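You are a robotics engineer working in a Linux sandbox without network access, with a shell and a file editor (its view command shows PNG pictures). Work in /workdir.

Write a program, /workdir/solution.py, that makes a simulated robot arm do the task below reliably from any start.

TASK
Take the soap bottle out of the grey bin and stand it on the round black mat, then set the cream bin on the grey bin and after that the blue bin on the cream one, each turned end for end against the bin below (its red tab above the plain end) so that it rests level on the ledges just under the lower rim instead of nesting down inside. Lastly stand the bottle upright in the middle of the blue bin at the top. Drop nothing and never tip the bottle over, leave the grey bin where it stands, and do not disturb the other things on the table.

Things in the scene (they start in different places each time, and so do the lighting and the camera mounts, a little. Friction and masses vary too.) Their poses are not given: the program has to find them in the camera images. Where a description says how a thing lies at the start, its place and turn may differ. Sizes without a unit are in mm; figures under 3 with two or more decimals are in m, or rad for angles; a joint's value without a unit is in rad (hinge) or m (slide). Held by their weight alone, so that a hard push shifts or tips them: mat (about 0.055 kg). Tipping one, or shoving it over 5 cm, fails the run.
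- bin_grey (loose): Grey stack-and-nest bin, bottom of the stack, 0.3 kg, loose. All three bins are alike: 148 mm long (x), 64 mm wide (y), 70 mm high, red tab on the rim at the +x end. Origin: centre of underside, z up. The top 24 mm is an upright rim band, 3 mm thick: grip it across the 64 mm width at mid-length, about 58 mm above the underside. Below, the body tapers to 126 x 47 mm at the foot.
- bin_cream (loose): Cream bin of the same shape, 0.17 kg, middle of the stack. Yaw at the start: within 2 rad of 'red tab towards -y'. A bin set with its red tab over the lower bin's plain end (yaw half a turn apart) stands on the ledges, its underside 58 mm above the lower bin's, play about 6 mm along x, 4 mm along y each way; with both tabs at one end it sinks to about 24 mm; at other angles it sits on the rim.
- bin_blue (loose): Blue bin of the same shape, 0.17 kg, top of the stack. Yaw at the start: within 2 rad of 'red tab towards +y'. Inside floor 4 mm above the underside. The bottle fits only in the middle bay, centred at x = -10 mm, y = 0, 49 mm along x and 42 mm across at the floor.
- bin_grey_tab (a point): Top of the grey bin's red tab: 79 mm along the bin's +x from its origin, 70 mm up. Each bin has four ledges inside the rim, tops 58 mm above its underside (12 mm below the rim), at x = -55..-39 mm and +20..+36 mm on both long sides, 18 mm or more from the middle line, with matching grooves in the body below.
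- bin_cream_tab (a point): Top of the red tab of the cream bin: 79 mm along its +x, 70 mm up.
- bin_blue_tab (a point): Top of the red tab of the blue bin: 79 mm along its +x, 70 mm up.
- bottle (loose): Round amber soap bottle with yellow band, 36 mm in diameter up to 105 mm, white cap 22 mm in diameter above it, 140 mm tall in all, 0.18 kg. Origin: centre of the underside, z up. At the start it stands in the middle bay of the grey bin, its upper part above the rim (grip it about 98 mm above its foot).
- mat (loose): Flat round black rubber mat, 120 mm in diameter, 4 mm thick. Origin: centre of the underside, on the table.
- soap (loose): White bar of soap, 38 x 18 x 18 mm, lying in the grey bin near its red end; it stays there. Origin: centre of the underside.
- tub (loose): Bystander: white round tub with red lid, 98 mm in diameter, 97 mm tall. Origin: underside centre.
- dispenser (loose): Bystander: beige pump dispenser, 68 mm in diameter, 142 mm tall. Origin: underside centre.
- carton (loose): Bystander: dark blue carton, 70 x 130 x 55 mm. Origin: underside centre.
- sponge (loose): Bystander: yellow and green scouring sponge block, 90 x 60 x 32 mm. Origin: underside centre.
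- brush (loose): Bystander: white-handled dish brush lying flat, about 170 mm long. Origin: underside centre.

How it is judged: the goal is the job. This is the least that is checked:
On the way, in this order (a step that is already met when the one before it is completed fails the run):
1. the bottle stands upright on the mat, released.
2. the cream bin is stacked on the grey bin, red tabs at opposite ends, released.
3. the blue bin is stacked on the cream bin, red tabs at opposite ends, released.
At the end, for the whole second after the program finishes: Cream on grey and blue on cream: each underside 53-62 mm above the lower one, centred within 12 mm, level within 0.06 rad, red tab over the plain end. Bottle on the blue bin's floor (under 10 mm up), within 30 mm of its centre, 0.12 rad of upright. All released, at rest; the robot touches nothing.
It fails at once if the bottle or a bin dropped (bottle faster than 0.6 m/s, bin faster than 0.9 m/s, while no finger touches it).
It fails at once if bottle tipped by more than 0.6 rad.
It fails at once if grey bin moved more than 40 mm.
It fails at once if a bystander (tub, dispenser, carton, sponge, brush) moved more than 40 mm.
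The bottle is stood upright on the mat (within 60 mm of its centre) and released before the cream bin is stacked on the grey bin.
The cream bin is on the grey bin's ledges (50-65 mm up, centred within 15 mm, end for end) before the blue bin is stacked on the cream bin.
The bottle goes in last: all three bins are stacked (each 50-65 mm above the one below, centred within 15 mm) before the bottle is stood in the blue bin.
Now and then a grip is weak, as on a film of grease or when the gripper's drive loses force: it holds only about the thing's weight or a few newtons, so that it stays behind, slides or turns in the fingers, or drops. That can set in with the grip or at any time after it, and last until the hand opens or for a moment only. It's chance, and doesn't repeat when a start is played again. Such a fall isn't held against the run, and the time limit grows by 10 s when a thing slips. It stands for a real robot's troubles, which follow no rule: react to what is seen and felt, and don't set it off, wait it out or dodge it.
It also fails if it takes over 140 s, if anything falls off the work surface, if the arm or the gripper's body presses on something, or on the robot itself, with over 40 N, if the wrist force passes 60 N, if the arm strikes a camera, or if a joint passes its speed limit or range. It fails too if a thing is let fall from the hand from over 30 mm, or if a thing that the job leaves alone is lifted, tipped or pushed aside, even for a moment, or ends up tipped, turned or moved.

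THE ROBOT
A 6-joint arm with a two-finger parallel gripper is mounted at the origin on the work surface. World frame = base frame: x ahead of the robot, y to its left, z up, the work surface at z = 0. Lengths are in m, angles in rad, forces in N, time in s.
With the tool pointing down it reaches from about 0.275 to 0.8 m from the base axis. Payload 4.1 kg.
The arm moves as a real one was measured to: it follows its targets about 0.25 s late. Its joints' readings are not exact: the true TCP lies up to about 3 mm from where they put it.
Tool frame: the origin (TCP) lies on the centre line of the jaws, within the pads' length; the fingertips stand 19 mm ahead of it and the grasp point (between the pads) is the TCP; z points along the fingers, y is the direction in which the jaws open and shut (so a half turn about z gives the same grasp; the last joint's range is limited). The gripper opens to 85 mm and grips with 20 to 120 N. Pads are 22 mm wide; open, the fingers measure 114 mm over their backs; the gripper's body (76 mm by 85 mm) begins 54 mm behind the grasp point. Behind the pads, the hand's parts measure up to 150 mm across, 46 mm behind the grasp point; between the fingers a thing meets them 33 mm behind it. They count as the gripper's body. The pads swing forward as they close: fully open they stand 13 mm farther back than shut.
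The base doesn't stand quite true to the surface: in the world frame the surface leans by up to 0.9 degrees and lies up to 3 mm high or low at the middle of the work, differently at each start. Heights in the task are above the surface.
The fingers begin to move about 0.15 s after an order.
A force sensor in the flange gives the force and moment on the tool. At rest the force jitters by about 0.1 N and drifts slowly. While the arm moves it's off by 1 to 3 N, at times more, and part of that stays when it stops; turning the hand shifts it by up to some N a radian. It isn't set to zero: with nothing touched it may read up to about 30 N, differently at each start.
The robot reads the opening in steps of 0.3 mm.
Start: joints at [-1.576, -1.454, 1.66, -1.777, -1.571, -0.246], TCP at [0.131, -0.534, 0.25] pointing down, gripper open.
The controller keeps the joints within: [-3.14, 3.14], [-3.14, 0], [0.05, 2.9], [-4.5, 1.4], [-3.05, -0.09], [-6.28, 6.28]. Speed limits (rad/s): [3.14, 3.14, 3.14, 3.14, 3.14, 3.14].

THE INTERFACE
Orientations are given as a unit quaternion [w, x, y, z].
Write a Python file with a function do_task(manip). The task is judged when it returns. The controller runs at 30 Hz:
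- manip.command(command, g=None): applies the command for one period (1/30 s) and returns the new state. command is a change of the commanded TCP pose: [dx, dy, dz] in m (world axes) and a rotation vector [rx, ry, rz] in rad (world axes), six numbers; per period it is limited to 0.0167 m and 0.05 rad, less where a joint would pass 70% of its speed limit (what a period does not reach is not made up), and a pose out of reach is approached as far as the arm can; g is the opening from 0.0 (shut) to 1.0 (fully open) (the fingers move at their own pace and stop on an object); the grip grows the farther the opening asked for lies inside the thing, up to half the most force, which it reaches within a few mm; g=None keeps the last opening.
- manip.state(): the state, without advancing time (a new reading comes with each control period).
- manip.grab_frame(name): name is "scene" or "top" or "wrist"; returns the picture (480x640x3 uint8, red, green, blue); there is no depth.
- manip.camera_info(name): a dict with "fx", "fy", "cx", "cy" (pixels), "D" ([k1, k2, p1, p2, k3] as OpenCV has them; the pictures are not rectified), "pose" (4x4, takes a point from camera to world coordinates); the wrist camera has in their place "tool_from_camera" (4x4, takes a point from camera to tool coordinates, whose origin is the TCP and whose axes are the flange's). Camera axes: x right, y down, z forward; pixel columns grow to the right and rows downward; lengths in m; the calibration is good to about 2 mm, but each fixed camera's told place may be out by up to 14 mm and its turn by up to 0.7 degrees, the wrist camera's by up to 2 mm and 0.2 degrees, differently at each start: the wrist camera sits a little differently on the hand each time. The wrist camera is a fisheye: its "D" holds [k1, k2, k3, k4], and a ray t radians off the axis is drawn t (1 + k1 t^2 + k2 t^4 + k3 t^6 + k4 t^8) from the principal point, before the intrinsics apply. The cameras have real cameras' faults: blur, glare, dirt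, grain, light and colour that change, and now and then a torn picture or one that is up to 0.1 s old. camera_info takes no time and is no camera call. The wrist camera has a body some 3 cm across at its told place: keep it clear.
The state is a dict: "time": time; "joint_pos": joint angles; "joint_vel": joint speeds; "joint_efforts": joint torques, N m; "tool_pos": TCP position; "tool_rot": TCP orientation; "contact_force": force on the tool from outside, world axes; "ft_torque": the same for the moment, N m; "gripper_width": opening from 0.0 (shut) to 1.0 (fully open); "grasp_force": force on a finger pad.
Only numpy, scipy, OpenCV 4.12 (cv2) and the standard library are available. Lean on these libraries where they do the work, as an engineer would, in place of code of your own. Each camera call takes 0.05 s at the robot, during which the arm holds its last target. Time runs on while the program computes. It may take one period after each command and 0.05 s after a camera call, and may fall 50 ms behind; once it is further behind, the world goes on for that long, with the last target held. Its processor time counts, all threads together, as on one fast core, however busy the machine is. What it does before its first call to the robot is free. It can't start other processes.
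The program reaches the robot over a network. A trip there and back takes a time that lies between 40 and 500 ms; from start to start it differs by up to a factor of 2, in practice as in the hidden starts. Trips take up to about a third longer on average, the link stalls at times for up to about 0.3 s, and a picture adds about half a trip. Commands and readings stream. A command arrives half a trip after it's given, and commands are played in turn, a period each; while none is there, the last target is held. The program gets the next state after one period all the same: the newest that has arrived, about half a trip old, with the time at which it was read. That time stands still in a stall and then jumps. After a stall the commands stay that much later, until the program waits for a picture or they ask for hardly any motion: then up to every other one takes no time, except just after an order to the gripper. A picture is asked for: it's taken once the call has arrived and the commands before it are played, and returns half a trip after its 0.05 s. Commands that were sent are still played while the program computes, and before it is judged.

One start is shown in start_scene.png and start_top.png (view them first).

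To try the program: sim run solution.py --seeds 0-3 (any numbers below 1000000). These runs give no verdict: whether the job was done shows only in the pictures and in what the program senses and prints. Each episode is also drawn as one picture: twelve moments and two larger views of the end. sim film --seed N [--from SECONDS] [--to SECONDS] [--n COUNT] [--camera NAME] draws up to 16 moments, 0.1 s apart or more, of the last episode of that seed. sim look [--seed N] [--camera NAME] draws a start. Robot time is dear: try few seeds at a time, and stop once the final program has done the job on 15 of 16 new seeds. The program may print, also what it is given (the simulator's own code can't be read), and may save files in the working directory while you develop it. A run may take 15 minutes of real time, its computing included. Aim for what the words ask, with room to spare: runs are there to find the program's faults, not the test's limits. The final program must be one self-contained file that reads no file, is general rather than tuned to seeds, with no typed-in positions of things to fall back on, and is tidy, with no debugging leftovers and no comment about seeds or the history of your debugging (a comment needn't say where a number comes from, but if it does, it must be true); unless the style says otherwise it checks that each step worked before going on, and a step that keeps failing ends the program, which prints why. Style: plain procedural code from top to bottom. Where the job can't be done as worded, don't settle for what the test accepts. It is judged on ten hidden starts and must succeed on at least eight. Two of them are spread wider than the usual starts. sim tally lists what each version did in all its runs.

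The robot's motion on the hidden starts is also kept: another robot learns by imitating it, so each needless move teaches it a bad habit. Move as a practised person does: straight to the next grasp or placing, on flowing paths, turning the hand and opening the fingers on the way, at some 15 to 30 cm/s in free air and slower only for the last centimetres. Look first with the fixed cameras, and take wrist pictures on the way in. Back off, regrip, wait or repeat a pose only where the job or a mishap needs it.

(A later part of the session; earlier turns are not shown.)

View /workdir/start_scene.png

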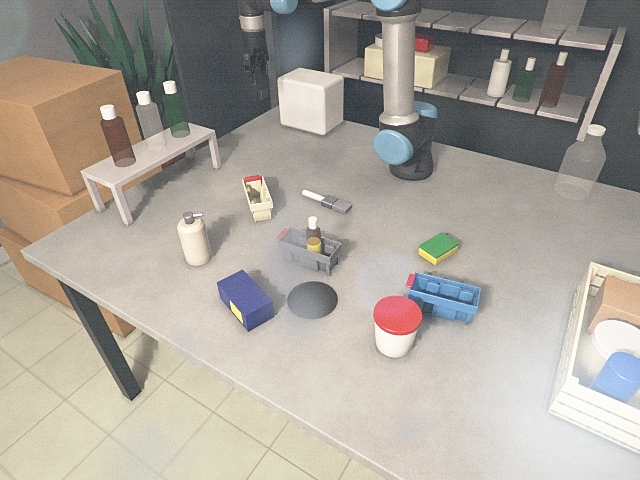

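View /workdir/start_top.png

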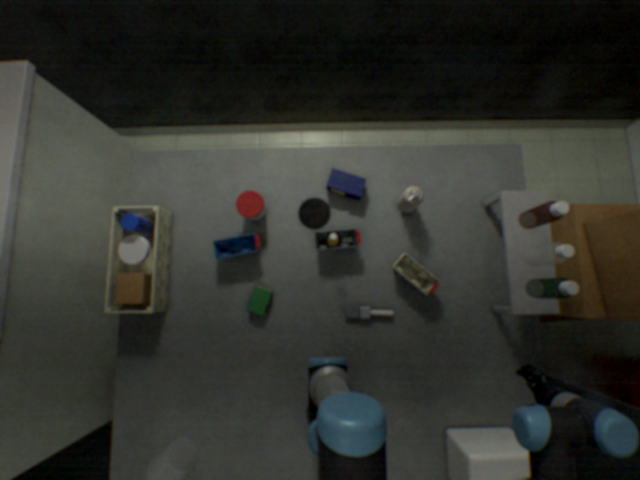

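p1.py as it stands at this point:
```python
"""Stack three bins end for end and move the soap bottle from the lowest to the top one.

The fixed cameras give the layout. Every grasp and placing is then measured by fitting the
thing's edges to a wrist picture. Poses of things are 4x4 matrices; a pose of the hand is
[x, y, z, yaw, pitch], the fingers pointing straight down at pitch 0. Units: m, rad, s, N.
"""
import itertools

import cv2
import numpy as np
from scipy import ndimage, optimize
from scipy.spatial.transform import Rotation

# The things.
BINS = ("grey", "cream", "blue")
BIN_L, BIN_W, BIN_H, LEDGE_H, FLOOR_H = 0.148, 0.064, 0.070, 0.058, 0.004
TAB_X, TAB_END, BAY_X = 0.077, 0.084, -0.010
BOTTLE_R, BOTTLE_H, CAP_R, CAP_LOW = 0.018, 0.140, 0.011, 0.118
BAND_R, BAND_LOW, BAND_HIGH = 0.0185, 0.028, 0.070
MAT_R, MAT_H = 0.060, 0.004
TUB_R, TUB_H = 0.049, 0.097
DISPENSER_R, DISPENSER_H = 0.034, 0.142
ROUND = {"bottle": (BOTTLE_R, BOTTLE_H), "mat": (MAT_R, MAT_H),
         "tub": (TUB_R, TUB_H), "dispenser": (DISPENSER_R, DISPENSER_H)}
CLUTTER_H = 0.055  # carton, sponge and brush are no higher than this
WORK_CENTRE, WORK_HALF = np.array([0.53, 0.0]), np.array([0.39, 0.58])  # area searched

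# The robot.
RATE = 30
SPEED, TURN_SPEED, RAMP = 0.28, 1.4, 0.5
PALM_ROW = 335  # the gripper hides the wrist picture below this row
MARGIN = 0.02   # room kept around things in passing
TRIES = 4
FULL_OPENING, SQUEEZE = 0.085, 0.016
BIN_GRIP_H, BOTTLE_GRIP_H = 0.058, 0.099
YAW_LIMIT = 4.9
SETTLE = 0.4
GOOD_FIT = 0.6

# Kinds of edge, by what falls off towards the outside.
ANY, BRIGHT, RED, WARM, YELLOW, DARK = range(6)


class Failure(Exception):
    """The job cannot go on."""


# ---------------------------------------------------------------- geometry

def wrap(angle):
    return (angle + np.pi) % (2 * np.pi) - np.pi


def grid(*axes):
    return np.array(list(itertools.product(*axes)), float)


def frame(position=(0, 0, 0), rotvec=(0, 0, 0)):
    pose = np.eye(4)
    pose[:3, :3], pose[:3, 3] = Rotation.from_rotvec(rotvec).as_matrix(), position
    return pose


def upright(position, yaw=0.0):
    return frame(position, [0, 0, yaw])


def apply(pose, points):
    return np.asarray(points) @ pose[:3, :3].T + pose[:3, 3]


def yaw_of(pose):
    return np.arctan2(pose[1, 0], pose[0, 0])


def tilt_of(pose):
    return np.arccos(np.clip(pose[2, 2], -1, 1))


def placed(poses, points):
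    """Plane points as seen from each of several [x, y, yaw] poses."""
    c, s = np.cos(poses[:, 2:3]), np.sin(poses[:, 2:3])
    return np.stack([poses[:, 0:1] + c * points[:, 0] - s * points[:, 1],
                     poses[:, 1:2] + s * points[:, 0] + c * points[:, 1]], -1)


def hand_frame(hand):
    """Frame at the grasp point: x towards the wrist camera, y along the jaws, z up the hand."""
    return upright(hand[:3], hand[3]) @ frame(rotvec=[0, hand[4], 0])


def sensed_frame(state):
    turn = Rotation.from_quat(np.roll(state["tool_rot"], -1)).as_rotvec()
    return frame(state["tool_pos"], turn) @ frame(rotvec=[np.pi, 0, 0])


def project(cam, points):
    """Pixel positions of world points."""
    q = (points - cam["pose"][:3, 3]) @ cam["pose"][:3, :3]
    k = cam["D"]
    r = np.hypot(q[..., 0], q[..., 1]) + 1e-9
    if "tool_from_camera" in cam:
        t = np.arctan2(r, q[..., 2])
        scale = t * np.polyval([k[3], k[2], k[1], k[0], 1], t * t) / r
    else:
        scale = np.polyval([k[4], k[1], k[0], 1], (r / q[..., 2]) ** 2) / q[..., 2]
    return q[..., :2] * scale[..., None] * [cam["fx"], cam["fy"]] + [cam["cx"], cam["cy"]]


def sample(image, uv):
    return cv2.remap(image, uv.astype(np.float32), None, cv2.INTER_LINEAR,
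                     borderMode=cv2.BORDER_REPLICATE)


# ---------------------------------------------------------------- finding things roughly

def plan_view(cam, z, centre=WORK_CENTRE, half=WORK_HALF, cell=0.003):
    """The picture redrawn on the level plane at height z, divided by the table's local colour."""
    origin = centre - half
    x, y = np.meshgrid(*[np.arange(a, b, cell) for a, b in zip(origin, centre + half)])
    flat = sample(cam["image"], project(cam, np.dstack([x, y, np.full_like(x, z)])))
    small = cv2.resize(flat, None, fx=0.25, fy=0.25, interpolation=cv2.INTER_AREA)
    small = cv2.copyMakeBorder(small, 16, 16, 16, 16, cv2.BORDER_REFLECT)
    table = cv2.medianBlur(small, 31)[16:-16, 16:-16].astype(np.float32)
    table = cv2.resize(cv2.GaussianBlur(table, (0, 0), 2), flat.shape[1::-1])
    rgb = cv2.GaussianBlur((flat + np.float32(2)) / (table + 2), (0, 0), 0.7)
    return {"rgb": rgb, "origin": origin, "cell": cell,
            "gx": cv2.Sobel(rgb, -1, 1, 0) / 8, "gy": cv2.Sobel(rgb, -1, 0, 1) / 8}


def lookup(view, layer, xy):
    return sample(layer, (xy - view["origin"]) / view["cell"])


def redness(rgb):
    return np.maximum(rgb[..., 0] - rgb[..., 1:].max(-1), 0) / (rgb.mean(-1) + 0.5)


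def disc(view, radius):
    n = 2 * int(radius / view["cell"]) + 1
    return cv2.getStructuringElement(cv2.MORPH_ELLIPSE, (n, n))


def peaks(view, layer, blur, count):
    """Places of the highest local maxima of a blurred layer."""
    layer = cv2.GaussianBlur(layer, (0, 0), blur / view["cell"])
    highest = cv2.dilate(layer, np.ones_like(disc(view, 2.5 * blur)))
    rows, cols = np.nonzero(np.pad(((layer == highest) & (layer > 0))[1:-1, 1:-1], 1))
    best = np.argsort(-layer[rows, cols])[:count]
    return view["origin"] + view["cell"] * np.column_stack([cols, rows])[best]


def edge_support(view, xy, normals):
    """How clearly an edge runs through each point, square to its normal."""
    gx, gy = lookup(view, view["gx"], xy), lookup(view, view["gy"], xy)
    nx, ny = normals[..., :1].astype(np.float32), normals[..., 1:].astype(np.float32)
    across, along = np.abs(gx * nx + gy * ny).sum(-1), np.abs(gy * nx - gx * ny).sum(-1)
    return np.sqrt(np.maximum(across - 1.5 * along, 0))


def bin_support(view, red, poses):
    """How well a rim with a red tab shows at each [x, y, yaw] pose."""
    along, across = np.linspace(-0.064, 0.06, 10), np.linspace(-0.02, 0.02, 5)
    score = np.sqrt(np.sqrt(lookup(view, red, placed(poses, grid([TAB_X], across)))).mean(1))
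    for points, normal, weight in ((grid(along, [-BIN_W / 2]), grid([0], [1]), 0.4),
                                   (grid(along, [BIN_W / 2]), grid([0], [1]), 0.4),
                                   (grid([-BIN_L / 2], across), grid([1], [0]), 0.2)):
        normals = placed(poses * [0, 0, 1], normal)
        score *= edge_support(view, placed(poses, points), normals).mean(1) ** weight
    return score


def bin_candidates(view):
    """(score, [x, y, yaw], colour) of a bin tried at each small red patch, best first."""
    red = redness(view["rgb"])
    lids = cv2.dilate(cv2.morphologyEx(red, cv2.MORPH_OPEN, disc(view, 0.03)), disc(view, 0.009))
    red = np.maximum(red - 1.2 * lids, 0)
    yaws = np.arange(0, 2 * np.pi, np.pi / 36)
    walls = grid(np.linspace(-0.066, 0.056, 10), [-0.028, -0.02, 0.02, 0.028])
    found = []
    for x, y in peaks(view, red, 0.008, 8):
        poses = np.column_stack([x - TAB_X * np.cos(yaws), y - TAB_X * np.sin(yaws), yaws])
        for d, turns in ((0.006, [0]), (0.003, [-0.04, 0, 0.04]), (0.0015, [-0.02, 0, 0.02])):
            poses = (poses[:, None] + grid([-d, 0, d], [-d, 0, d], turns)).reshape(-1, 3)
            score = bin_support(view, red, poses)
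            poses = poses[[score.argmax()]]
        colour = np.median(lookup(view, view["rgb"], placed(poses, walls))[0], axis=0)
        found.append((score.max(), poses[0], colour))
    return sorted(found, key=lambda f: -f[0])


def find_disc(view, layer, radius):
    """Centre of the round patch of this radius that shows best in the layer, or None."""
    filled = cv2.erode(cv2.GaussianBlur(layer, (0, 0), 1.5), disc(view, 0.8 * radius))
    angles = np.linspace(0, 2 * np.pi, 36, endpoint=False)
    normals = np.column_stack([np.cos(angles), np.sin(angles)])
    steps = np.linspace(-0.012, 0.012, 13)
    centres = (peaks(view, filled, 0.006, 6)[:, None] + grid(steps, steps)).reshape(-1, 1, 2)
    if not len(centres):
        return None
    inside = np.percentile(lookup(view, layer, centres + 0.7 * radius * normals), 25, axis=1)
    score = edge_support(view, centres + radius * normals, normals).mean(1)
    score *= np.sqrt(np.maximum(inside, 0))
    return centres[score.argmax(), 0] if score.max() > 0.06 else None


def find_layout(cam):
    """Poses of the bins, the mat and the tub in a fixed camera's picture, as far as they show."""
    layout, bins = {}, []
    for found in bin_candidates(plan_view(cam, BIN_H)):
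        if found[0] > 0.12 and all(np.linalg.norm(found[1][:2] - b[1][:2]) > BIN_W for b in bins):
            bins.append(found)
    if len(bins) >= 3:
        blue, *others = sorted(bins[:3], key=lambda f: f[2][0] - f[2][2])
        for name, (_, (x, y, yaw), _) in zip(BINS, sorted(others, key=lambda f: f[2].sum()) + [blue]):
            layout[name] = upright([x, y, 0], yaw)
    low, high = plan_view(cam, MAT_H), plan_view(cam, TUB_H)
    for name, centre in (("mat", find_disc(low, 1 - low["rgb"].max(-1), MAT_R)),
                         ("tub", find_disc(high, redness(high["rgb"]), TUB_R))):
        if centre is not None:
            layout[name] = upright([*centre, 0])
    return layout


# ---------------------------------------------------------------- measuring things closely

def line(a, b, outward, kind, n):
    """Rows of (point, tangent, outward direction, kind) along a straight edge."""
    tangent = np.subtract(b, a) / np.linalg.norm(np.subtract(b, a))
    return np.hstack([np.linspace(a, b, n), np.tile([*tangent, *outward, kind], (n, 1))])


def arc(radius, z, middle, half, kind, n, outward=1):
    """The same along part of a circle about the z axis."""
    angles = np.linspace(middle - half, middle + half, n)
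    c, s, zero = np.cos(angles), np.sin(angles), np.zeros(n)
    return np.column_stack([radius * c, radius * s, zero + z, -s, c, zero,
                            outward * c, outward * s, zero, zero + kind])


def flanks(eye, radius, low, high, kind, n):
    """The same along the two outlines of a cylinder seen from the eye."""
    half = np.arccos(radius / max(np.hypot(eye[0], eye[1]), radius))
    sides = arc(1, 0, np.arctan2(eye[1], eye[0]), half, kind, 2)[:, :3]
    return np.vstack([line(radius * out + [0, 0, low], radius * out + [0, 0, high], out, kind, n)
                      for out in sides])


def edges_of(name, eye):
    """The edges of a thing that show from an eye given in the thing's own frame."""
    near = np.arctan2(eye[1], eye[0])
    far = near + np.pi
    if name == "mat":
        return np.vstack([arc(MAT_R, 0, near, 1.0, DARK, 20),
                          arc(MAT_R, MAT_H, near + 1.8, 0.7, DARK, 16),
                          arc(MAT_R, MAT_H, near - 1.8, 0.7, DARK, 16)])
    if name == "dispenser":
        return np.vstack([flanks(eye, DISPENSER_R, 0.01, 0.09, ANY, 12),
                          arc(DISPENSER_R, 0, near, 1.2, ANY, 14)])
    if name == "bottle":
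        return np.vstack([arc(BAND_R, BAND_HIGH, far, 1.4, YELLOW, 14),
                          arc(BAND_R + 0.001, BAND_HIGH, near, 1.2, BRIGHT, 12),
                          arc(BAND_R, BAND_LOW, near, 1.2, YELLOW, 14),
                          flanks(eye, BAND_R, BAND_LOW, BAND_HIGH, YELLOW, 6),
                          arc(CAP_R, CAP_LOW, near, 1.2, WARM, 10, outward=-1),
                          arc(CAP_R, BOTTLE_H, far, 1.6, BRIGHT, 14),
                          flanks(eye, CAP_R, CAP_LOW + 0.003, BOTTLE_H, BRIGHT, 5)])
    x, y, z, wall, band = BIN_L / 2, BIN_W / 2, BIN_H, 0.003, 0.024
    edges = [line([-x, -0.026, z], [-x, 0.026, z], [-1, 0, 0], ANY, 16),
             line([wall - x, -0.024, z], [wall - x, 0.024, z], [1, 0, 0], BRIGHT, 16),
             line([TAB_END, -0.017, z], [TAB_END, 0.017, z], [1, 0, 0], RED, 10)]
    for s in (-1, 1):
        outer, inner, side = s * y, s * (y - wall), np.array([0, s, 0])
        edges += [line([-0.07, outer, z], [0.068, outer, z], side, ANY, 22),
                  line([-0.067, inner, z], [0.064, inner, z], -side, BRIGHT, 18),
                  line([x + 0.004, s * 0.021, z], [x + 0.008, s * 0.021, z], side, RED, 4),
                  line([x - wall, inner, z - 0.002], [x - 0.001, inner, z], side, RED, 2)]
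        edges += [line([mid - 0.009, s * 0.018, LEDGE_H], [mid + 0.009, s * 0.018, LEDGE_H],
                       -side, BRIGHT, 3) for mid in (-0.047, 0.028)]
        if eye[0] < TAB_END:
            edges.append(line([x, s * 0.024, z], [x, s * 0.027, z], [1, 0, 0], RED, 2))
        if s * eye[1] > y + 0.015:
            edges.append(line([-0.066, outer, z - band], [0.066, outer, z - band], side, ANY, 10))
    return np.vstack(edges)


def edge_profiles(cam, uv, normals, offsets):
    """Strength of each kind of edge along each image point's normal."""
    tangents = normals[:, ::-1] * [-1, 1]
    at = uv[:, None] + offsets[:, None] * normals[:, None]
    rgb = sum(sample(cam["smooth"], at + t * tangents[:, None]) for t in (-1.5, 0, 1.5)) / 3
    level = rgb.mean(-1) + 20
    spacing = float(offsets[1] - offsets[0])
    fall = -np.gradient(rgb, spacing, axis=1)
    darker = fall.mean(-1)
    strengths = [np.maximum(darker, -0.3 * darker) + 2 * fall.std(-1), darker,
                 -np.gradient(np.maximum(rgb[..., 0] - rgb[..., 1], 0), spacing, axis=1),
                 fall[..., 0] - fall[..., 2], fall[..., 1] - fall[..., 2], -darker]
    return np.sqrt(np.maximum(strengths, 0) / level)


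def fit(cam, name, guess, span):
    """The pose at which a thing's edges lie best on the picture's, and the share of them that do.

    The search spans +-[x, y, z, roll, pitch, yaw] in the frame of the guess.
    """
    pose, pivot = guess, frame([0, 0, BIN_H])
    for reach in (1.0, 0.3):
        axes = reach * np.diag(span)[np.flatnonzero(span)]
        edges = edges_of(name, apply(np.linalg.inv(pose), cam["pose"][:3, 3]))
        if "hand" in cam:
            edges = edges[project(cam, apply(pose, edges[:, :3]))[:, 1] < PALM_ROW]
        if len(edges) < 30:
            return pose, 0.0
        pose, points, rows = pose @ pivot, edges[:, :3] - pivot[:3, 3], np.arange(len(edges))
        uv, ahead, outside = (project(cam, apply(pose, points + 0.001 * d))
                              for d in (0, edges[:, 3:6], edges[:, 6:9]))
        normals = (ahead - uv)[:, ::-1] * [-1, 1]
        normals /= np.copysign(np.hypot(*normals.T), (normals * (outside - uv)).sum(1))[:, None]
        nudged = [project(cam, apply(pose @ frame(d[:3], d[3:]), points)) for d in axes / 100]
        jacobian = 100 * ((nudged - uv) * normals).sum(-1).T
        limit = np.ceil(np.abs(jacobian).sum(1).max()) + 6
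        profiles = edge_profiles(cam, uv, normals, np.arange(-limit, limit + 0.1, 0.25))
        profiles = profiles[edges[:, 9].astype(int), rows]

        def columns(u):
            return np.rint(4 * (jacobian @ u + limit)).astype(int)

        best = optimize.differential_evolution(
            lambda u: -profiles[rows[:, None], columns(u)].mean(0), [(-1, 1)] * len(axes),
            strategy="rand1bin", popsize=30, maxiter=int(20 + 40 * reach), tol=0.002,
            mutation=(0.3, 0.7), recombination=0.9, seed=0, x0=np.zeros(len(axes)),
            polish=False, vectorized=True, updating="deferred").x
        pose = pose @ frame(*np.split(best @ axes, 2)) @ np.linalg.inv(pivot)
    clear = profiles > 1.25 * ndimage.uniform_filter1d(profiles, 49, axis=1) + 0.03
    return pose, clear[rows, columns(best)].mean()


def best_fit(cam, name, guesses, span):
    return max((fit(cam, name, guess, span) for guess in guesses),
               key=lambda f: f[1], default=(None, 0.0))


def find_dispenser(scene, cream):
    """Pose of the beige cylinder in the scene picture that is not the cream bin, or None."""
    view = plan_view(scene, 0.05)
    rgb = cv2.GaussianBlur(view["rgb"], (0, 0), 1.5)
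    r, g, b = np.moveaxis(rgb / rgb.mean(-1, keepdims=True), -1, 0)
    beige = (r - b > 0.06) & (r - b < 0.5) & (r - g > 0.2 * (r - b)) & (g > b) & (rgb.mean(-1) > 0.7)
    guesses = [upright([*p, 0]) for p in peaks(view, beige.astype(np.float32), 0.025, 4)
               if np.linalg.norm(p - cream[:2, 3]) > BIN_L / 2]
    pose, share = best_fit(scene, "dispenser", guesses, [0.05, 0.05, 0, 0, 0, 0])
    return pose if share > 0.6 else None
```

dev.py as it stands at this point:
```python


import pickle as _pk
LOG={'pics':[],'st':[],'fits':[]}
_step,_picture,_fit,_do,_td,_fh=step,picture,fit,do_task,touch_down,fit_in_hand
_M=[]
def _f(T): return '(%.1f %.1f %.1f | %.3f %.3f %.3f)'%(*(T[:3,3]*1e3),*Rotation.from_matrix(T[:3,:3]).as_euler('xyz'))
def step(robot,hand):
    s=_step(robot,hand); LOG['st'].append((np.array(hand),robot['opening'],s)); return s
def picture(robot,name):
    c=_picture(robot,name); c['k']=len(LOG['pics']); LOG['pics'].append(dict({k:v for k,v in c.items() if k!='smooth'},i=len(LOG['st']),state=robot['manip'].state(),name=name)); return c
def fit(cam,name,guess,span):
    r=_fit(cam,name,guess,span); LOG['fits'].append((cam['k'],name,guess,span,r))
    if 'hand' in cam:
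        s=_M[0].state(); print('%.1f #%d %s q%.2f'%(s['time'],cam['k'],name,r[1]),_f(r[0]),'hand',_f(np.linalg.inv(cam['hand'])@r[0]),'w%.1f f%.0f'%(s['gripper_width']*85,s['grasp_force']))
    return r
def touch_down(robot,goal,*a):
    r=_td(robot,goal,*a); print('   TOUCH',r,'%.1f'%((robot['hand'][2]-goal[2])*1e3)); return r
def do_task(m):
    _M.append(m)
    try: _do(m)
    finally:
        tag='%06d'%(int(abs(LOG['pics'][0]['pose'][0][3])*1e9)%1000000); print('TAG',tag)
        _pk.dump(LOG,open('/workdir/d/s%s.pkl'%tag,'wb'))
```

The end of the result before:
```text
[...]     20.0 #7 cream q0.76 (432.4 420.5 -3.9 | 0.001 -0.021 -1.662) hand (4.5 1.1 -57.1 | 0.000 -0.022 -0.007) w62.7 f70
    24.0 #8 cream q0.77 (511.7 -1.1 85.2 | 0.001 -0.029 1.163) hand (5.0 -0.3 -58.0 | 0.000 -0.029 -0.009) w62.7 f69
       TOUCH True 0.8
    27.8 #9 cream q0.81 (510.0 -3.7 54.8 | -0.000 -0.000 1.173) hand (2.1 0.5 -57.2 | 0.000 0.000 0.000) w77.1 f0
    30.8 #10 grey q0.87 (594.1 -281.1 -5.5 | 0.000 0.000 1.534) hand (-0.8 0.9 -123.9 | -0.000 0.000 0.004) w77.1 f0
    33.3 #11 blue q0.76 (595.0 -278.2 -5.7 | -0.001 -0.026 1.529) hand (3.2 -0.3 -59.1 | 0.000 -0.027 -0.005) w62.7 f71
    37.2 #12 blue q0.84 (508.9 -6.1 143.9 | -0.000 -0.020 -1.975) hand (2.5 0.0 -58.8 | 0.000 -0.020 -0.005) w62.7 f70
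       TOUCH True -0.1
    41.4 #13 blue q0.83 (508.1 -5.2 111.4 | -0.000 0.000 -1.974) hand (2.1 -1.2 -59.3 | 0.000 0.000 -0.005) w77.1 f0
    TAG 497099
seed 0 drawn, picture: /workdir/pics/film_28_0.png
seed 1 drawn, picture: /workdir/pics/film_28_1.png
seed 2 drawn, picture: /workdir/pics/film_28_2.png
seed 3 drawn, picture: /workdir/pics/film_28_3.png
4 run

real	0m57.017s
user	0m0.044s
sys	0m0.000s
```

```bash
cd /workdir; python3 -c "
import pickle,numpy as np
np.set_printoptions(precision=3,suppress=True)
d=pickle.load(open('d/a1.pkl','rb'))
for h,g,s in d['st'][-66::4]: print(round(s['time'],2),h,g,s['tool_pos'],s['contact_force'],s['gripper_width']*85)
d=pickle.load(open('d/a2.pkl','rb'))
for h,g,s in d['st'][d['pics'][11]['i']:d['pics'][13]['i']:4]: print(round(s['time'],2),h[2].round(4),s['tool_pos'][2].round(4),s['contact_force'].round(1),round(s['gripper_width']*85,1),round(s['grasp_force']))
"
```

View /workdir/pics/film_28_1.png

```text
39.48 [0.563 0.052 0.172 3.688 0.   ] 0.077 [0.564 0.052 0.172] [-6.628 -5.99   3.514] 62.7447306791569
39.59 [0.563 0.052 0.172 3.688 0.   ] 0.077 [0.564 0.052 0.172] [-7.101 -5.291  7.165] 62.7447306791569
39.74 [0.563 0.052 0.172 3.688 0.   ] 0.077 [0.564 0.052 0.172] [-8.271 -5.521  8.773] 62.7447306791569
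40.55 [0.563 0.052 0.173 3.688 0.   ] 0.05399999999999999 [0.563 0.052 0.172] [-5.527 -7.46  -2.956] 77.07728337236534
40.67 [0.563 0.052 0.184 3.688 0.   ] 0.05399999999999999 [0.563 0.052 0.172] [-5.735 -7.593 -2.822] 77.07728337236534
40.82 [0.563 0.052 0.21  3.688 0.   ] 0.05399999999999999 [0.563 0.052 0.172] [-5.66  -7.467 -2.924] 77.07728337236534
40.92 [0.564 0.051 0.226 3.689 0.   ] 0.05399999999999999 [0.563 0.052 0.172] [-5.484 -7.38  -2.81 ] 76.44028103044496
41.08 [0.572 0.045 0.228 3.689 0.   ] 0.05399999999999999 [0.563 0.052 0.175] [-4.838 -7.717 -5.42 ] 62.7447306791569
41.19 [0.591 0.027 0.228 3.69  0.   ] 0.05399999999999999 [0.563 0.052 0.184] [-4.52  -7.67  -6.301] 62.7447306791569
41.33 [0.618 0.003 0.228 3.691 0.   ] 0.05399999999999999 [0.564 0.052 0.203] [-4.672 -7.722 -4.015] 63.06323185011709
41.46 [ 0.645 -0.021  0.228  3.692  0.   ] 0.05399999999999999 [0.565 0.051 0.216] [-5.818 -7.633 -2.498] 63.06323185011709
41.59 [ 0.672 -0.045  0.226  3.694  0.   ] 0.05399999999999999 [0.572 0.045 0.224] [-5.349 -7.778 -4.649] 63.06323185011709
41.73 [ 0.694 -0.065  0.207  3.695  0.   ] 0.05399999999999999 [0.583 0.035 0.226] [-6.322 -6.218 -4.124] 63.06323185011709
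41.88 [ 0.705 -0.075  0.184  3.695  0.   ] 0.05399999999999999 [0.606 0.015 0.228] [-5.227 -8.186 -4.499] 63.06323185011709
42.01 [ 0.706 -0.076  0.179  3.695  0.   ] 0.05399999999999999 [ 0.63  -0.007  0.228] [-5.683 -6.848 -4.68 ] 63.06323185011709
42.15 [ 0.706 -0.076  0.179  3.695  0.   ] 0.05399999999999999 [ 0.658 -0.031  0.226] [-5.16  -7.563 -2.8  ] 63.06323185011709
42.27 [ 0.706 -0.076  0.179  3.695  0.   ] 0.05399999999999999 [ 0.68  -0.051  0.214] [-2.375 -8.278 -2.933] 63.06323185011709
37.0 0.0587 0.0593 [-2.1 -1.6 -5.1] 62.7 70
37.12 0.0603 0.0593 [-2.3 -1.9 -4.9] 62.7 70
37.23 0.0712 0.0593 [-2.2 -1.9 -4.9] 62.7 70
37.39 0.0947 0.0593 [-2.2 -1.7 -4.9] 62.7 70
37.55 0.1231 0.0593 [-2.2 -1.7 -4.9] 62.7 70
37.59 0.1518 0.0593 [-2.2 -1.8 -5.1] 62.7 70
37.83 0.1797 0.0614 [  0.2  -1.1 -13.4] 62.7 70
37.96 0.2006 0.0701 [ -0.6  -0.5 -11.6] 62.7 70
38.08 0.2083 0.0795 [  0.2  -1.4 -12.5] 62.7 70
38.2 0.209 0.0879 [ -1.1   0.3 -14.7] 62.7 70
38.32 0.209 0.1033 [ -2.2  -0.2 -13.2] 62.7 68
38.47 0.209 0.1309 [  0.    0.4 -17. ] 62.4 64
38.61 0.209 0.1595 [  0.1  -0.1 -13.5] 62.4 73
38.74 0.209 0.1833 [ -1.2  -1.1 -13.8] 62.4 73
38.9 0.209 0.2002 [ -0.9  -1.3 -12.5] 62.4 73
38.98 0.209 0.2041 [  0.1  -3.1 -13.8] 62.4 73
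39.12 0.209 0.2075 [  1.3  -1.3 -14. ] 62.4 73
39.27 0.2089 0.2086 [ -0.4  -1.7 -14.7] 62.4 73
39.41 0.2053 0.2088 [ -0.5  -1.1 -12.6] 62.4 73
39.56 0.204 0.2089 [ -1.   -2.2 -14. ] 62.4 73
39.67 0.204 0.2089 [  0.7  -4.2 -15. ] 62.4 73
39.83 0.204 0.2089 [ -1.3  -3.7 -13. ] 62.4 73
40.8 0.204 0.2039 [ -1.8  -3.2 -13.3] 62.4 73
40.93 0.204 0.2038 [ -1.8  -3.2 -13.4] 62.4 73
41.06 0.2033 0.2038 [ -1.8  -3.2 -13.2] 62.4 73
41.12 0.2002 0.2038 [ -1.7  -3.2 -13.4] 62.4 73
41.26 0.1945 0.2038 [ -1.7  -3.5 -13.2] 62.4 73
41.45 0.1882 0.2038 [ -1.8  -3.5 -13.3] 62.4 73
41.58 0.1819 0.2038 [ -1.6  -3.3 -13.5] 62.4 73
41.73 0.1767 0.203 [ -2.2  -3.2 -12.8] 62.4 73
41.81 0.1743 0.2019 [ -1.7  -4.3 -13.5] 62.4 73
41.89 0.174 0.1999 [ -2.3  -3.7 -12.8] 62.4 73
42.08 0.174 0.1929 [ -1.9  -4.2 -12.5] 62.4 73
42.21 0.174 0.1874 [ -1.3  -4.2 -12.8] 62.4 73
42.36 0.174 0.1811 [ -0.9  -4.2 -12.5] 62.4 73
42.48 0.174 0.1773 [ -1.5  -4.  -13.1] 62.4 73
42.66 0.1765 0.1763 [-8.1 -1.7 15.3] 62.4 77
42.8 0.1765 0.1762 [-9.7 -0.8 20.1] 62.4 77
42.91 0.1765 0.1762 [-10.6  -0.9  22.1] 62.4 78
43.03 0.1765 0.1762 [-11.1  -1.1  22.5] 62.4 78
```

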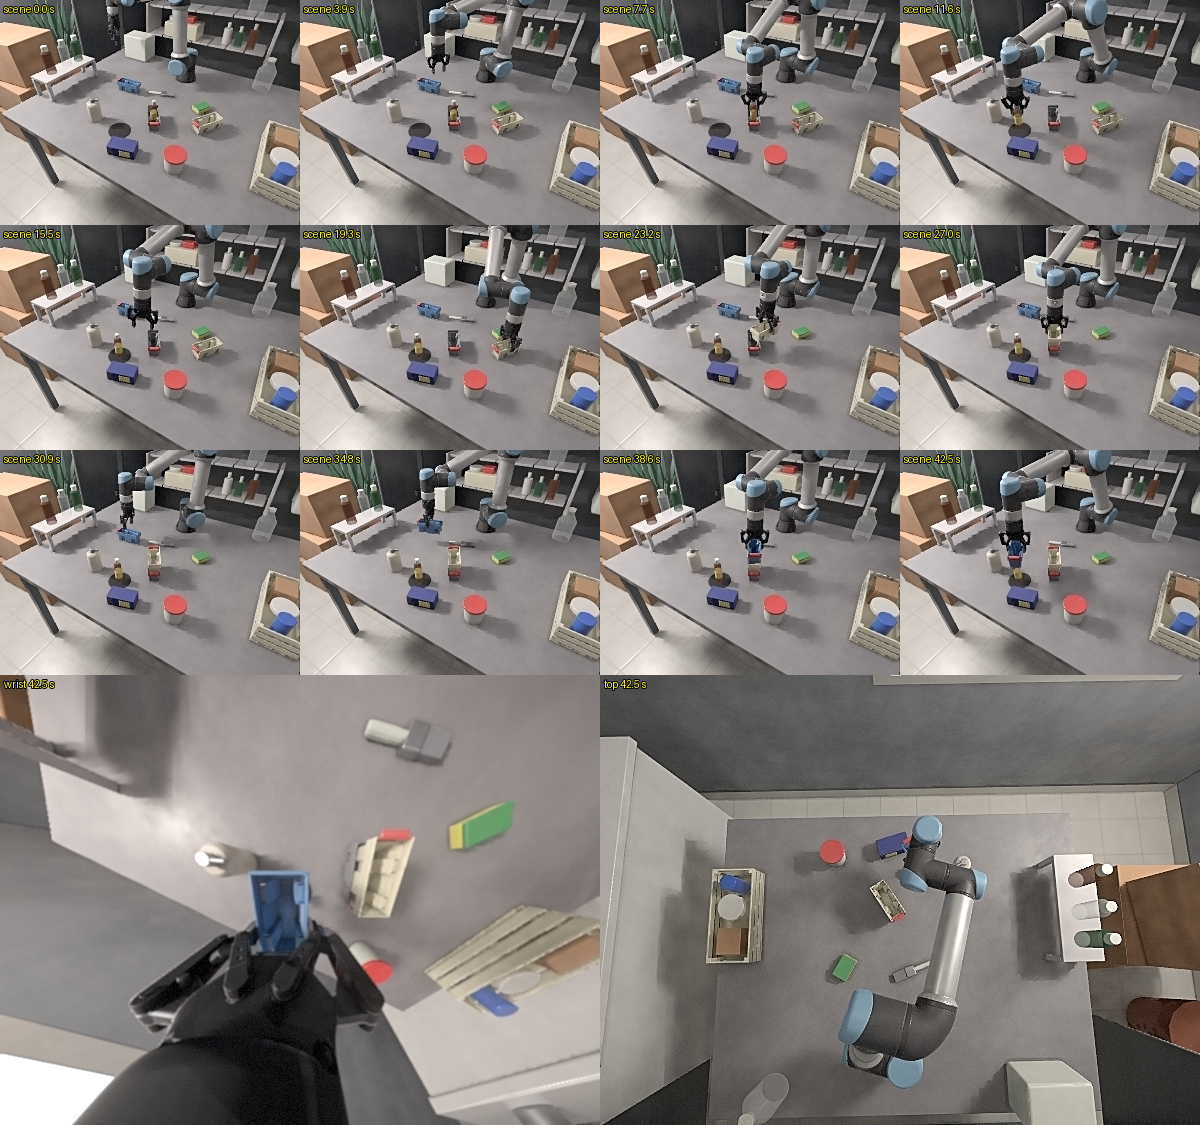

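```bash
cd /workdir; cat > show.py <<'E'
import pickle,sys
from p1 import *
ims=[]
for a in sys.argv[1:]:
    f,ks=a.split(':'); d=pickle.load(open('d/%s.pkl'%f,'rb'))
    for k in map(int,ks.split(',')):
        cam=d['pics'][k]
        im=cv2.resize(cam['image'][130:360,235:400],None,fx=3,fy=3,interpolation=cv2.INTER_CUBIC)
        for kk,n,g,sp,(T,q) in d['fits']:
            if kk==k:
              for TT,col in ((g,(0,255,0)),(T,(255,0,255))):
                for u in project(cam,apply(TT,edges_of(n,apply(np.linalg.inv(TT),cam['pose'][:3,3]))[:,:3])): cv2.circle(im,tuple(np.rint((u-[235,130])*3+1).astype(int)),int(TT is T),col,-1)
        ims.append(im)
ims+=[ims[0]*0]*(-len(ims)%4)
cv2.imwrite('v.png',np.vstack([np.hstack(ims[i:i+4]) for i in range(0,len(ims),4)])[...,::-1])
E
python3 show.py a0:10,12,4,9 a3:6,7,10,11
```

View /workdir/v.png

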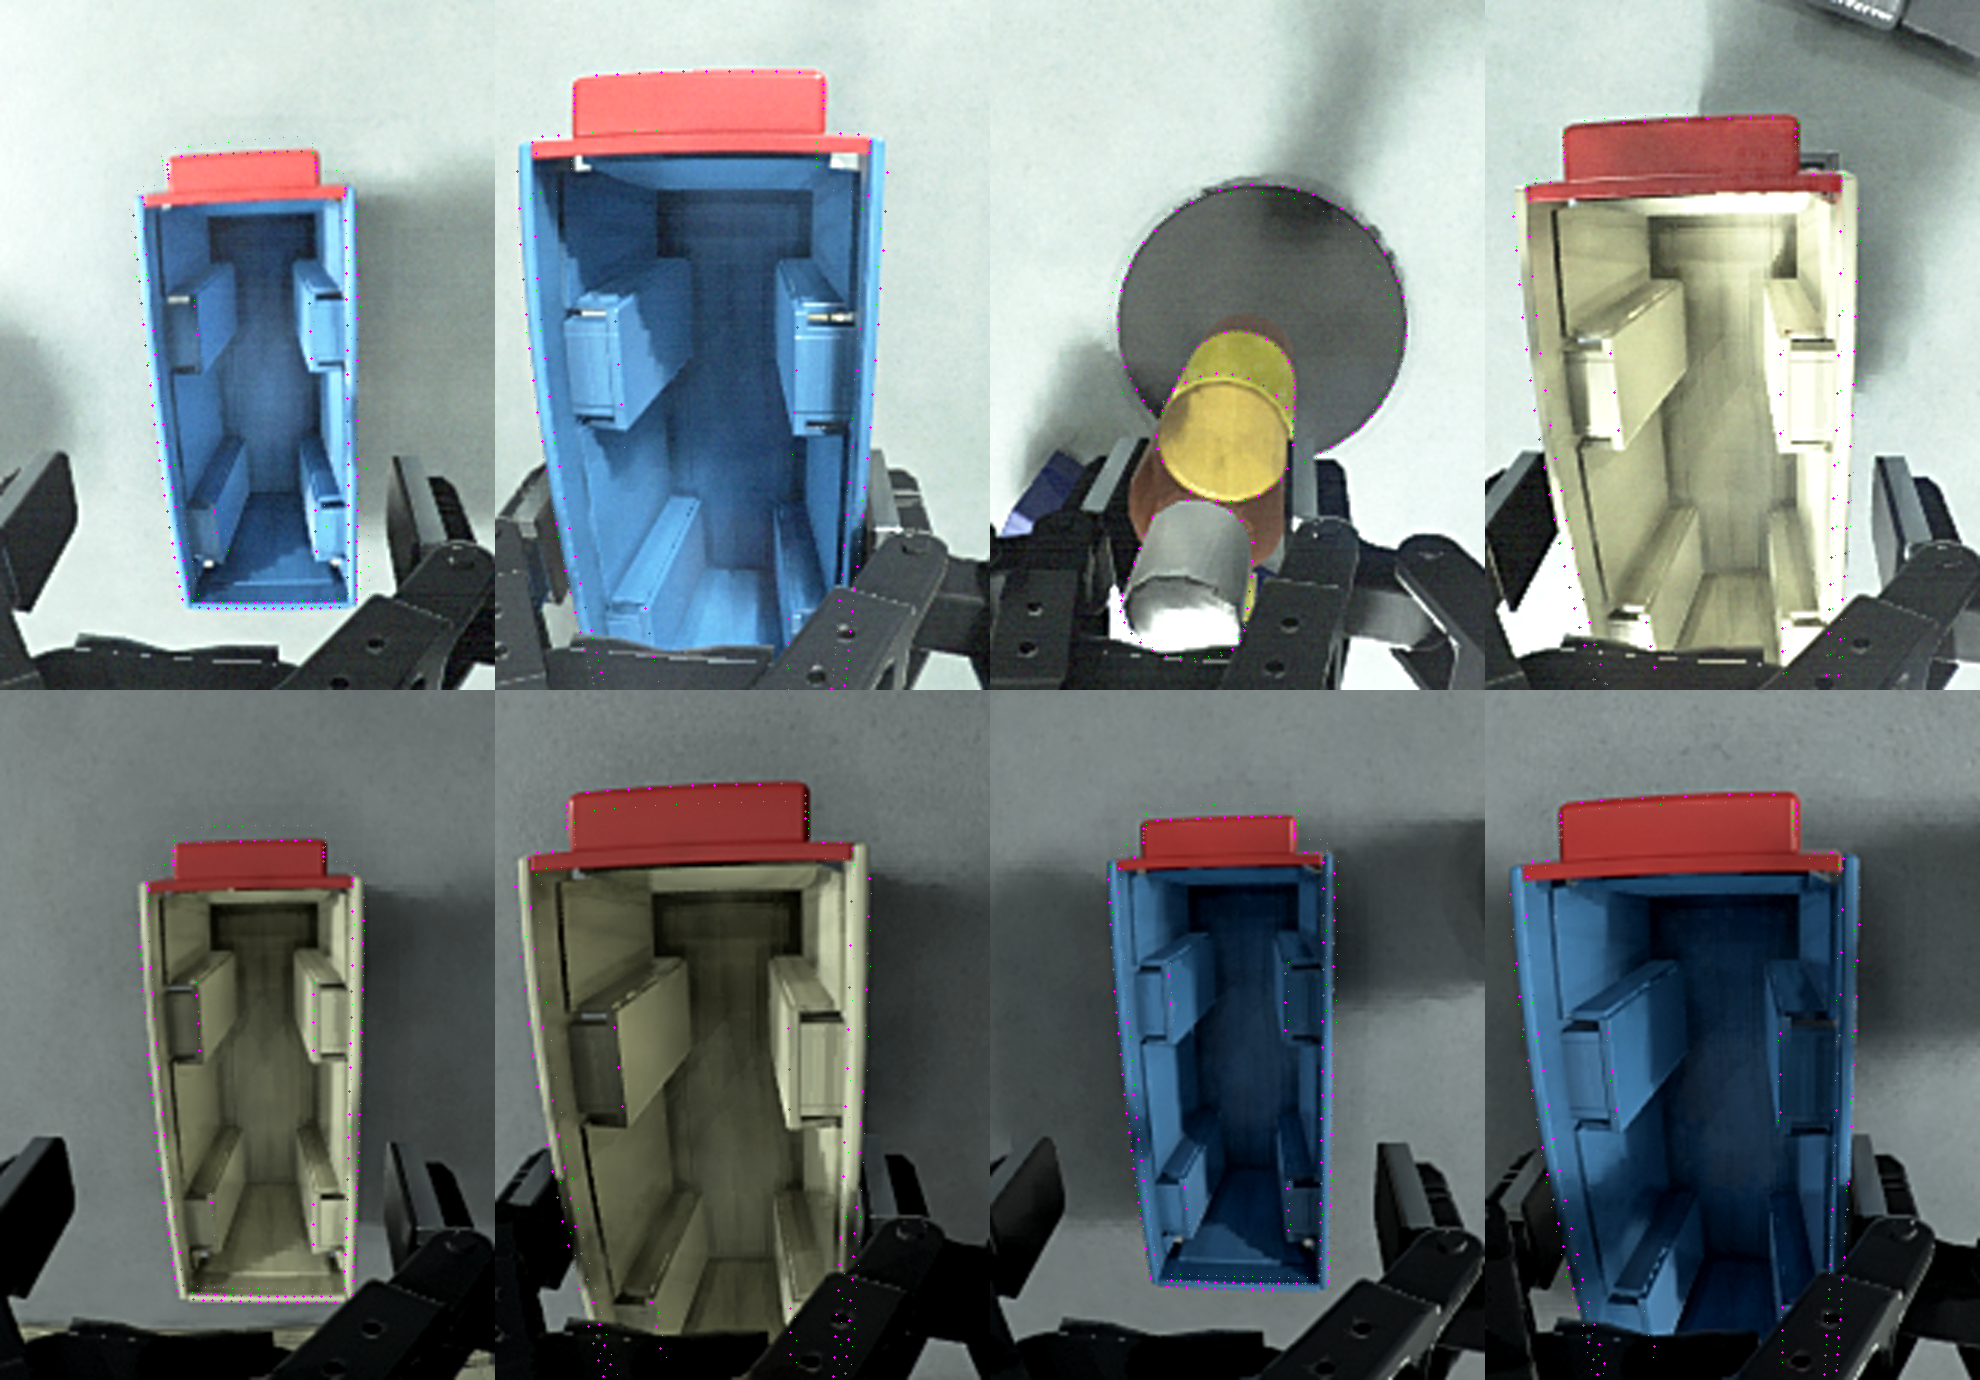

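```bash
cd /workdir; python3 - <<'E'
s=open('p1.py').read()
s=s.replace("level = rgb.mean(-1) + 20","level = ndimage.uniform_filter1d(rgb.mean(-1), 65, axis=1) + 20").replace("PALM_ROW = 335","PALM_ROW = 325")
open('p1.py','w').write(s)
E
cat > refit.py <<'E'
import pickle,sys
from p1 import *
def _f(T): return '(%.1f %.1f %.1f | %.3f %.3f %.3f)'%(*(T[:3,3]*1e3),*Rotation.from_matrix(T[:3,:3]).as_euler('xyz'))
for f in sys.argv[1:]:
    d=pickle.load(open('d/%s.pkl'%f,'rb'))
    for k,n,g,sp,(T,q) in d['fits']:
        cam=d['pics'][k]
        if 'hand' not in cam: continue
        cam['smooth']=cv2.GaussianBlur(cam['image'].astype(np.float32),(0,0),.6); H=np.linalg.inv(cam['hand'])
        sp=np.array(sp); sp[4]*=2 if sp[4]<.1 else 1; sp[0]=max(sp[0],.012)
        T2,q2=fit(cam,n,g,sp); print(f,k,n,'%.2f %.2f'%(q,q2),_f(H@T),_f(H@T2))
E
python3 refit.py a0 a1 a2 a3
```

```text
a0 2 grey 0.72 0.75 (-21.3 5.0 -183.7 | -0.000 -0.000 -3.119) (-21.2 5.1 -183.2 | -0.000 -0.000 -3.117)
a0 2 bottle 0.95 0.94 (-11.8 3.8 -179.7 | -0.000 -0.000 -3.119) (-11.8 3.8 -179.7 | -0.000 -0.000 -3.119)
a0 3 bottle 0.90 0.97 (-0.4 0.2 -100.5 | 0.000 0.012 0.000) (-0.3 0.5 -101.8 | 0.000 0.002 0.000)
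a0 4 bottle 0.85 0.93 (1.0 -0.2 -98.6 | 0.000 0.010 0.000) (0.6 0.1 -100.0 | 0.000 0.005 0.000)
a0 4 mat 1.00 1.00 (2.3 -4.1 -131.0 | -0.000 -0.001 2.568) (2.6 -4.1 -129.9 | -0.000 -0.001 2.568)
a0 5 bottle 0.93 0.94 (0.5 -0.3 -99.0 | 0.000 0.000 0.000) (0.5 -0.4 -99.0 | 0.000 0.000 0.000)
a0 6 grey 0.89 0.91 (5.4 2.3 -124.2 | 0.000 -0.000 -0.013) (5.5 2.3 -124.0 | 0.000 -0.000 -0.012)
a0 7 cream 0.74 0.70 (-0.3 0.0 -59.4 | 0.000 -0.004 -0.002) (1.3 0.2 -60.4 | 0.000 -0.024 -0.003)
a0 8 cream 0.73 0.74 (0.1 -0.0 -59.6 | -0.000 -0.009 -0.001) (0.5 0.0 -60.0 | -0.000 -0.015 -0.001)
a0 9 cream 0.71 0.80 (-1.0 0.7 -58.7 | 0.000 0.000 -0.003) (-0.9 0.8 -59.4 | 0.000 0.000 -0.005)
a0 10 grey 0.89 0.90 (-8.1 -3.2 -127.0 | 0.000 -0.000 0.027) (-7.7 -2.6 -129.2 | 0.000 -0.000 0.018)
a0 11 blue 0.59 0.76 (-1.9 0.7 -53.5 | 0.000 -0.014 -0.025) (7.5 0.6 -53.6 | 0.000 -0.008 -0.033)
a0 12 blue 0.88 0.93 (8.5 0.3 -53.5 | 0.000 -0.023 -0.034) (9.1 0.3 -53.8 | 0.000 -0.031 -0.034)
a0 13 blue 0.77 0.81 (5.0 -1.1 -52.2 | 0.000 0.000 -0.020) (5.0 -1.3 -51.6 | 0.000 0.000 -0.018)
a1 2 grey 0.75 0.80 (-0.9 12.5 -185.6 | -0.000 -0.000 3.131) (-0.6 12.5 -185.3 | -0.000 -0.000 3.132)
a1 2 bottle 0.86 0.86 (9.8 12.7 -181.6 | -0.000 -0.000 3.131) (9.9 12.6 -181.6 | -0.000 -0.000 3.131)
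a1 3 bottle 0.81 0.84 (2.5 2.0 -98.8 | 0.000 0.002 -0.000) (1.9 2.2 -100.8 | -0.000 -0.003 -0.000)
a1 4 bottle 0.88 0.94 (3.5 1.9 -98.1 | 0.000 -0.003 -0.000) (2.5 2.1 -100.1 | 0.000 -0.004 -0.000)
a1 4 mat 0.96 0.96 (-1.9 2.3 -133.8 | -0.000 -0.001 2.588) (-1.6 2.3 -132.8 | -0.000 -0.001 2.588)
a1 5 bottle 0.89 0.93 (1.7 0.8 -99.0 | -0.000 0.000 -0.000) (1.4 0.8 -99.0 | -0.000 0.000 -0.000)
a1 6 grey 0.90 0.91 (4.5 3.1 -122.2 | 0.000 -0.000 3.134) (4.2 3.2 -121.9 | 0.000 -0.000 3.132)
a1 7 cream 0.75 0.80 (-0.5 2.1 -58.0 | 0.000 0.010 -3.141) (-1.0 2.1 -58.1 | 0.000 0.003 -3.138)
a1 8 cream 0.73 0.80 (1.4 0.2 -58.9 | -0.000 0.034 3.136) (1.4 0.2 -59.1 | -0.000 0.034 3.137)
a1 9 cream 0.72 0.78 (0.5 -0.1 -59.1 | 0.000 0.000 3.135) (0.3 -0.1 -59.4 | 0.000 0.000 3.137)
a1 10 grey 0.92 0.92 (-2.0 3.0 -120.6 | 0.000 -0.000 3.115) (-2.2 2.9 -121.1 | 0.000 -0.000 3.117)
a1 11 blue 0.92 0.91 (2.2 0.3 -59.4 | -0.000 0.021 3.133) (3.1 0.4 -59.5 | -0.000 0.032 3.132)
a1 12 blue 0.81 0.82 (1.3 0.7 -58.7 | -0.000 0.008 3.136) (1.6 0.4 -58.7 | 0.000 0.008 -3.141)
a1 13 blue 0.88 0.89 (-0.0 1.2 -58.4 | 0.000 0.000 -3.140) (0.1 1.1 -58.6 | 0.000 0.000 -3.137)
a2 2 grey 0.80 0.79 (18.8 2.9 -186.1 | 0.000 0.000 -0.005) (18.6 2.9 -185.7 | 0.000 0.000 -0.006)
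a2 2 bottle 0.86 0.86 (10.1 3.4 -182.1 | 0.000 0.000 -0.005) (10.2 3.4 -182.1 | 0.000 0.000 -0.005)
a2 3 bottle 0.88 0.93 (-1.7 0.6 -102.3 | -0.000 0.015 0.000) (-1.4 0.6 -102.2 | -0.000 0.011 -0.000)
a2 4 bottle 0.88 0.93 (-0.3 0.2 -100.2 | 0.000 0.010 0.000) (-1.3 0.6 -102.4 | 0.000 0.009 0.000)
a2 4 mat 1.00 1.00 (-0.2 -3.1 -131.5 | -0.000 -0.001 2.206) (0.2 -3.3 -130.0 | -0.000 -0.001 2.206)
a2 5 bottle 0.82 0.87 (0.7 0.3 -99.0 | -0.000 0.000 0.000) (0.4 0.2 -99.0 | -0.000 0.000 0.000)
a2 6 grey 0.99 1.00 (-1.8 0.3 -128.2 | 0.000 0.000 0.070) (-2.1 0.3 -128.9 | 0.000 0.000 0.071)
a2 7 cream 0.88 0.91 (1.5 0.7 -59.6 | 0.000 -0.024 -0.010) (2.2 0.7 -60.0 | 0.000 -0.032 -0.010)
a2 8 cream 0.82 0.90 (2.3 -0.1 -59.6 | 0.000 -0.030 -0.014) (3.1 -0.2 -60.3 | 0.000 -0.042 -0.013)
a2 9 cream 0.79 0.82 (-0.5 -2.1 -57.7 | 0.000 0.000 -0.003) (-0.4 -2.0 -58.3 | 0.000 0.000 -0.003)
a2 10 grey 1.00 1.00 (-3.3 -1.7 -119.3 | 0.000 -0.000 -0.001) (-3.5 -1.6 -119.8 | 0.000 -0.000 -0.002)
a2 11 blue 0.92 0.95 (1.8 -0.1 -59.1 | 0.000 -0.025 -0.007) (1.7 -0.1 -59.1 | 0.000 -0.025 -0.007)
a2 12 blue 0.86 0.88 (-0.4 0.3 -65.3 | 0.000 -0.001 -0.007) (-0.7 0.2 -65.4 | 0.000 0.002 -0.004)
a2 13 blue 0.90 0.90 (-1.1 0.9 -64.0 | 0.000 0.000 -0.003) (-1.1 0.9 -64.0 | 0.000 0.000 -0.004)
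a3 2 grey 0.72 0.81 (8.8 -1.4 -187.7 | 0.000 0.000 0.018) (9.0 -1.3 -187.2 | 0.000 0.000 0.019)
a3 2 bottle 0.86 0.87 (-2.0 -3.7 -183.7 | 0.000 0.000 0.018) (-2.2 -3.6 -183.7 | 0.000 0.000 0.018)
a3 3 bottle 0.85 0.94 (-0.5 0.4 -99.1 | -0.000 0.018 -0.000) (-1.4 1.0 -102.3 | -0.000 0.010 -0.000)
a3 4 bottle 0.84 0.90 (0.8 0.5 -98.3 | -0.000 0.010 -0.000) (-0.7 0.9 -101.4 | -0.000 0.008 -0.000)
a3 4 mat 0.98 0.98 (0.8 -1.7 -130.2 | -0.000 -0.001 1.969) (1.1 -1.9 -128.6 | -0.000 -0.001 1.969)
a3 5 bottle 0.81 0.85 (0.3 -0.2 -99.0 | 0.000 0.000 -0.000) (0.2 -0.2 -99.0 | 0.000 0.000 -0.000)
a3 6 grey 0.92 0.91 (-7.4 -3.4 -124.3 | 0.000 0.000 0.003) (-7.3 -3.2 -127.0 | 0.000 0.000 0.004)
a3 7 cream 0.76 0.78 (4.5 1.1 -57.1 | 0.000 -0.022 -0.007) (5.0 1.0 -58.3 | 0.000 -0.026 -0.001)
a3 8 cream 0.77 0.80 (5.0 -0.3 -58.0 | 0.000 -0.029 -0.009) (6.0 -0.3 -58.7 | 0.000 -0.041 -0.011)
a3 9 cream 0.81 0.85 (2.1 0.5 -57.2 | 0.000 0.000 0.000) (2.1 0.3 -57.9 | 0.000 0.000 0.006)
a3 10 grey 0.87 0.86 (-0.8 0.9 -123.9 | -0.000 0.000 0.004) (-0.8 0.9 -125.2 | -0.000 0.000 0.006)
a3 11 blue 0.76 0.78 (3.2 -0.3 -59.1 | 0.000 -0.027 -0.005) (4.3 -0.2 -60.0 | 0.000 -0.042 -0.005)
a3 12 blue 0.84 0.86 (2.5 0.0 -58.8 | 0.000 -0.020 -0.005) (3.3 -0.1 -59.6 | -0.000 -0.031 -0.003)
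a3 13 blue 0.83 0.83 (2.1 -1.2 -59.3 | 0.000 0.000 -0.005) (2.2 -1.4 -60.0 | 0.000 0.000 0.002)
```

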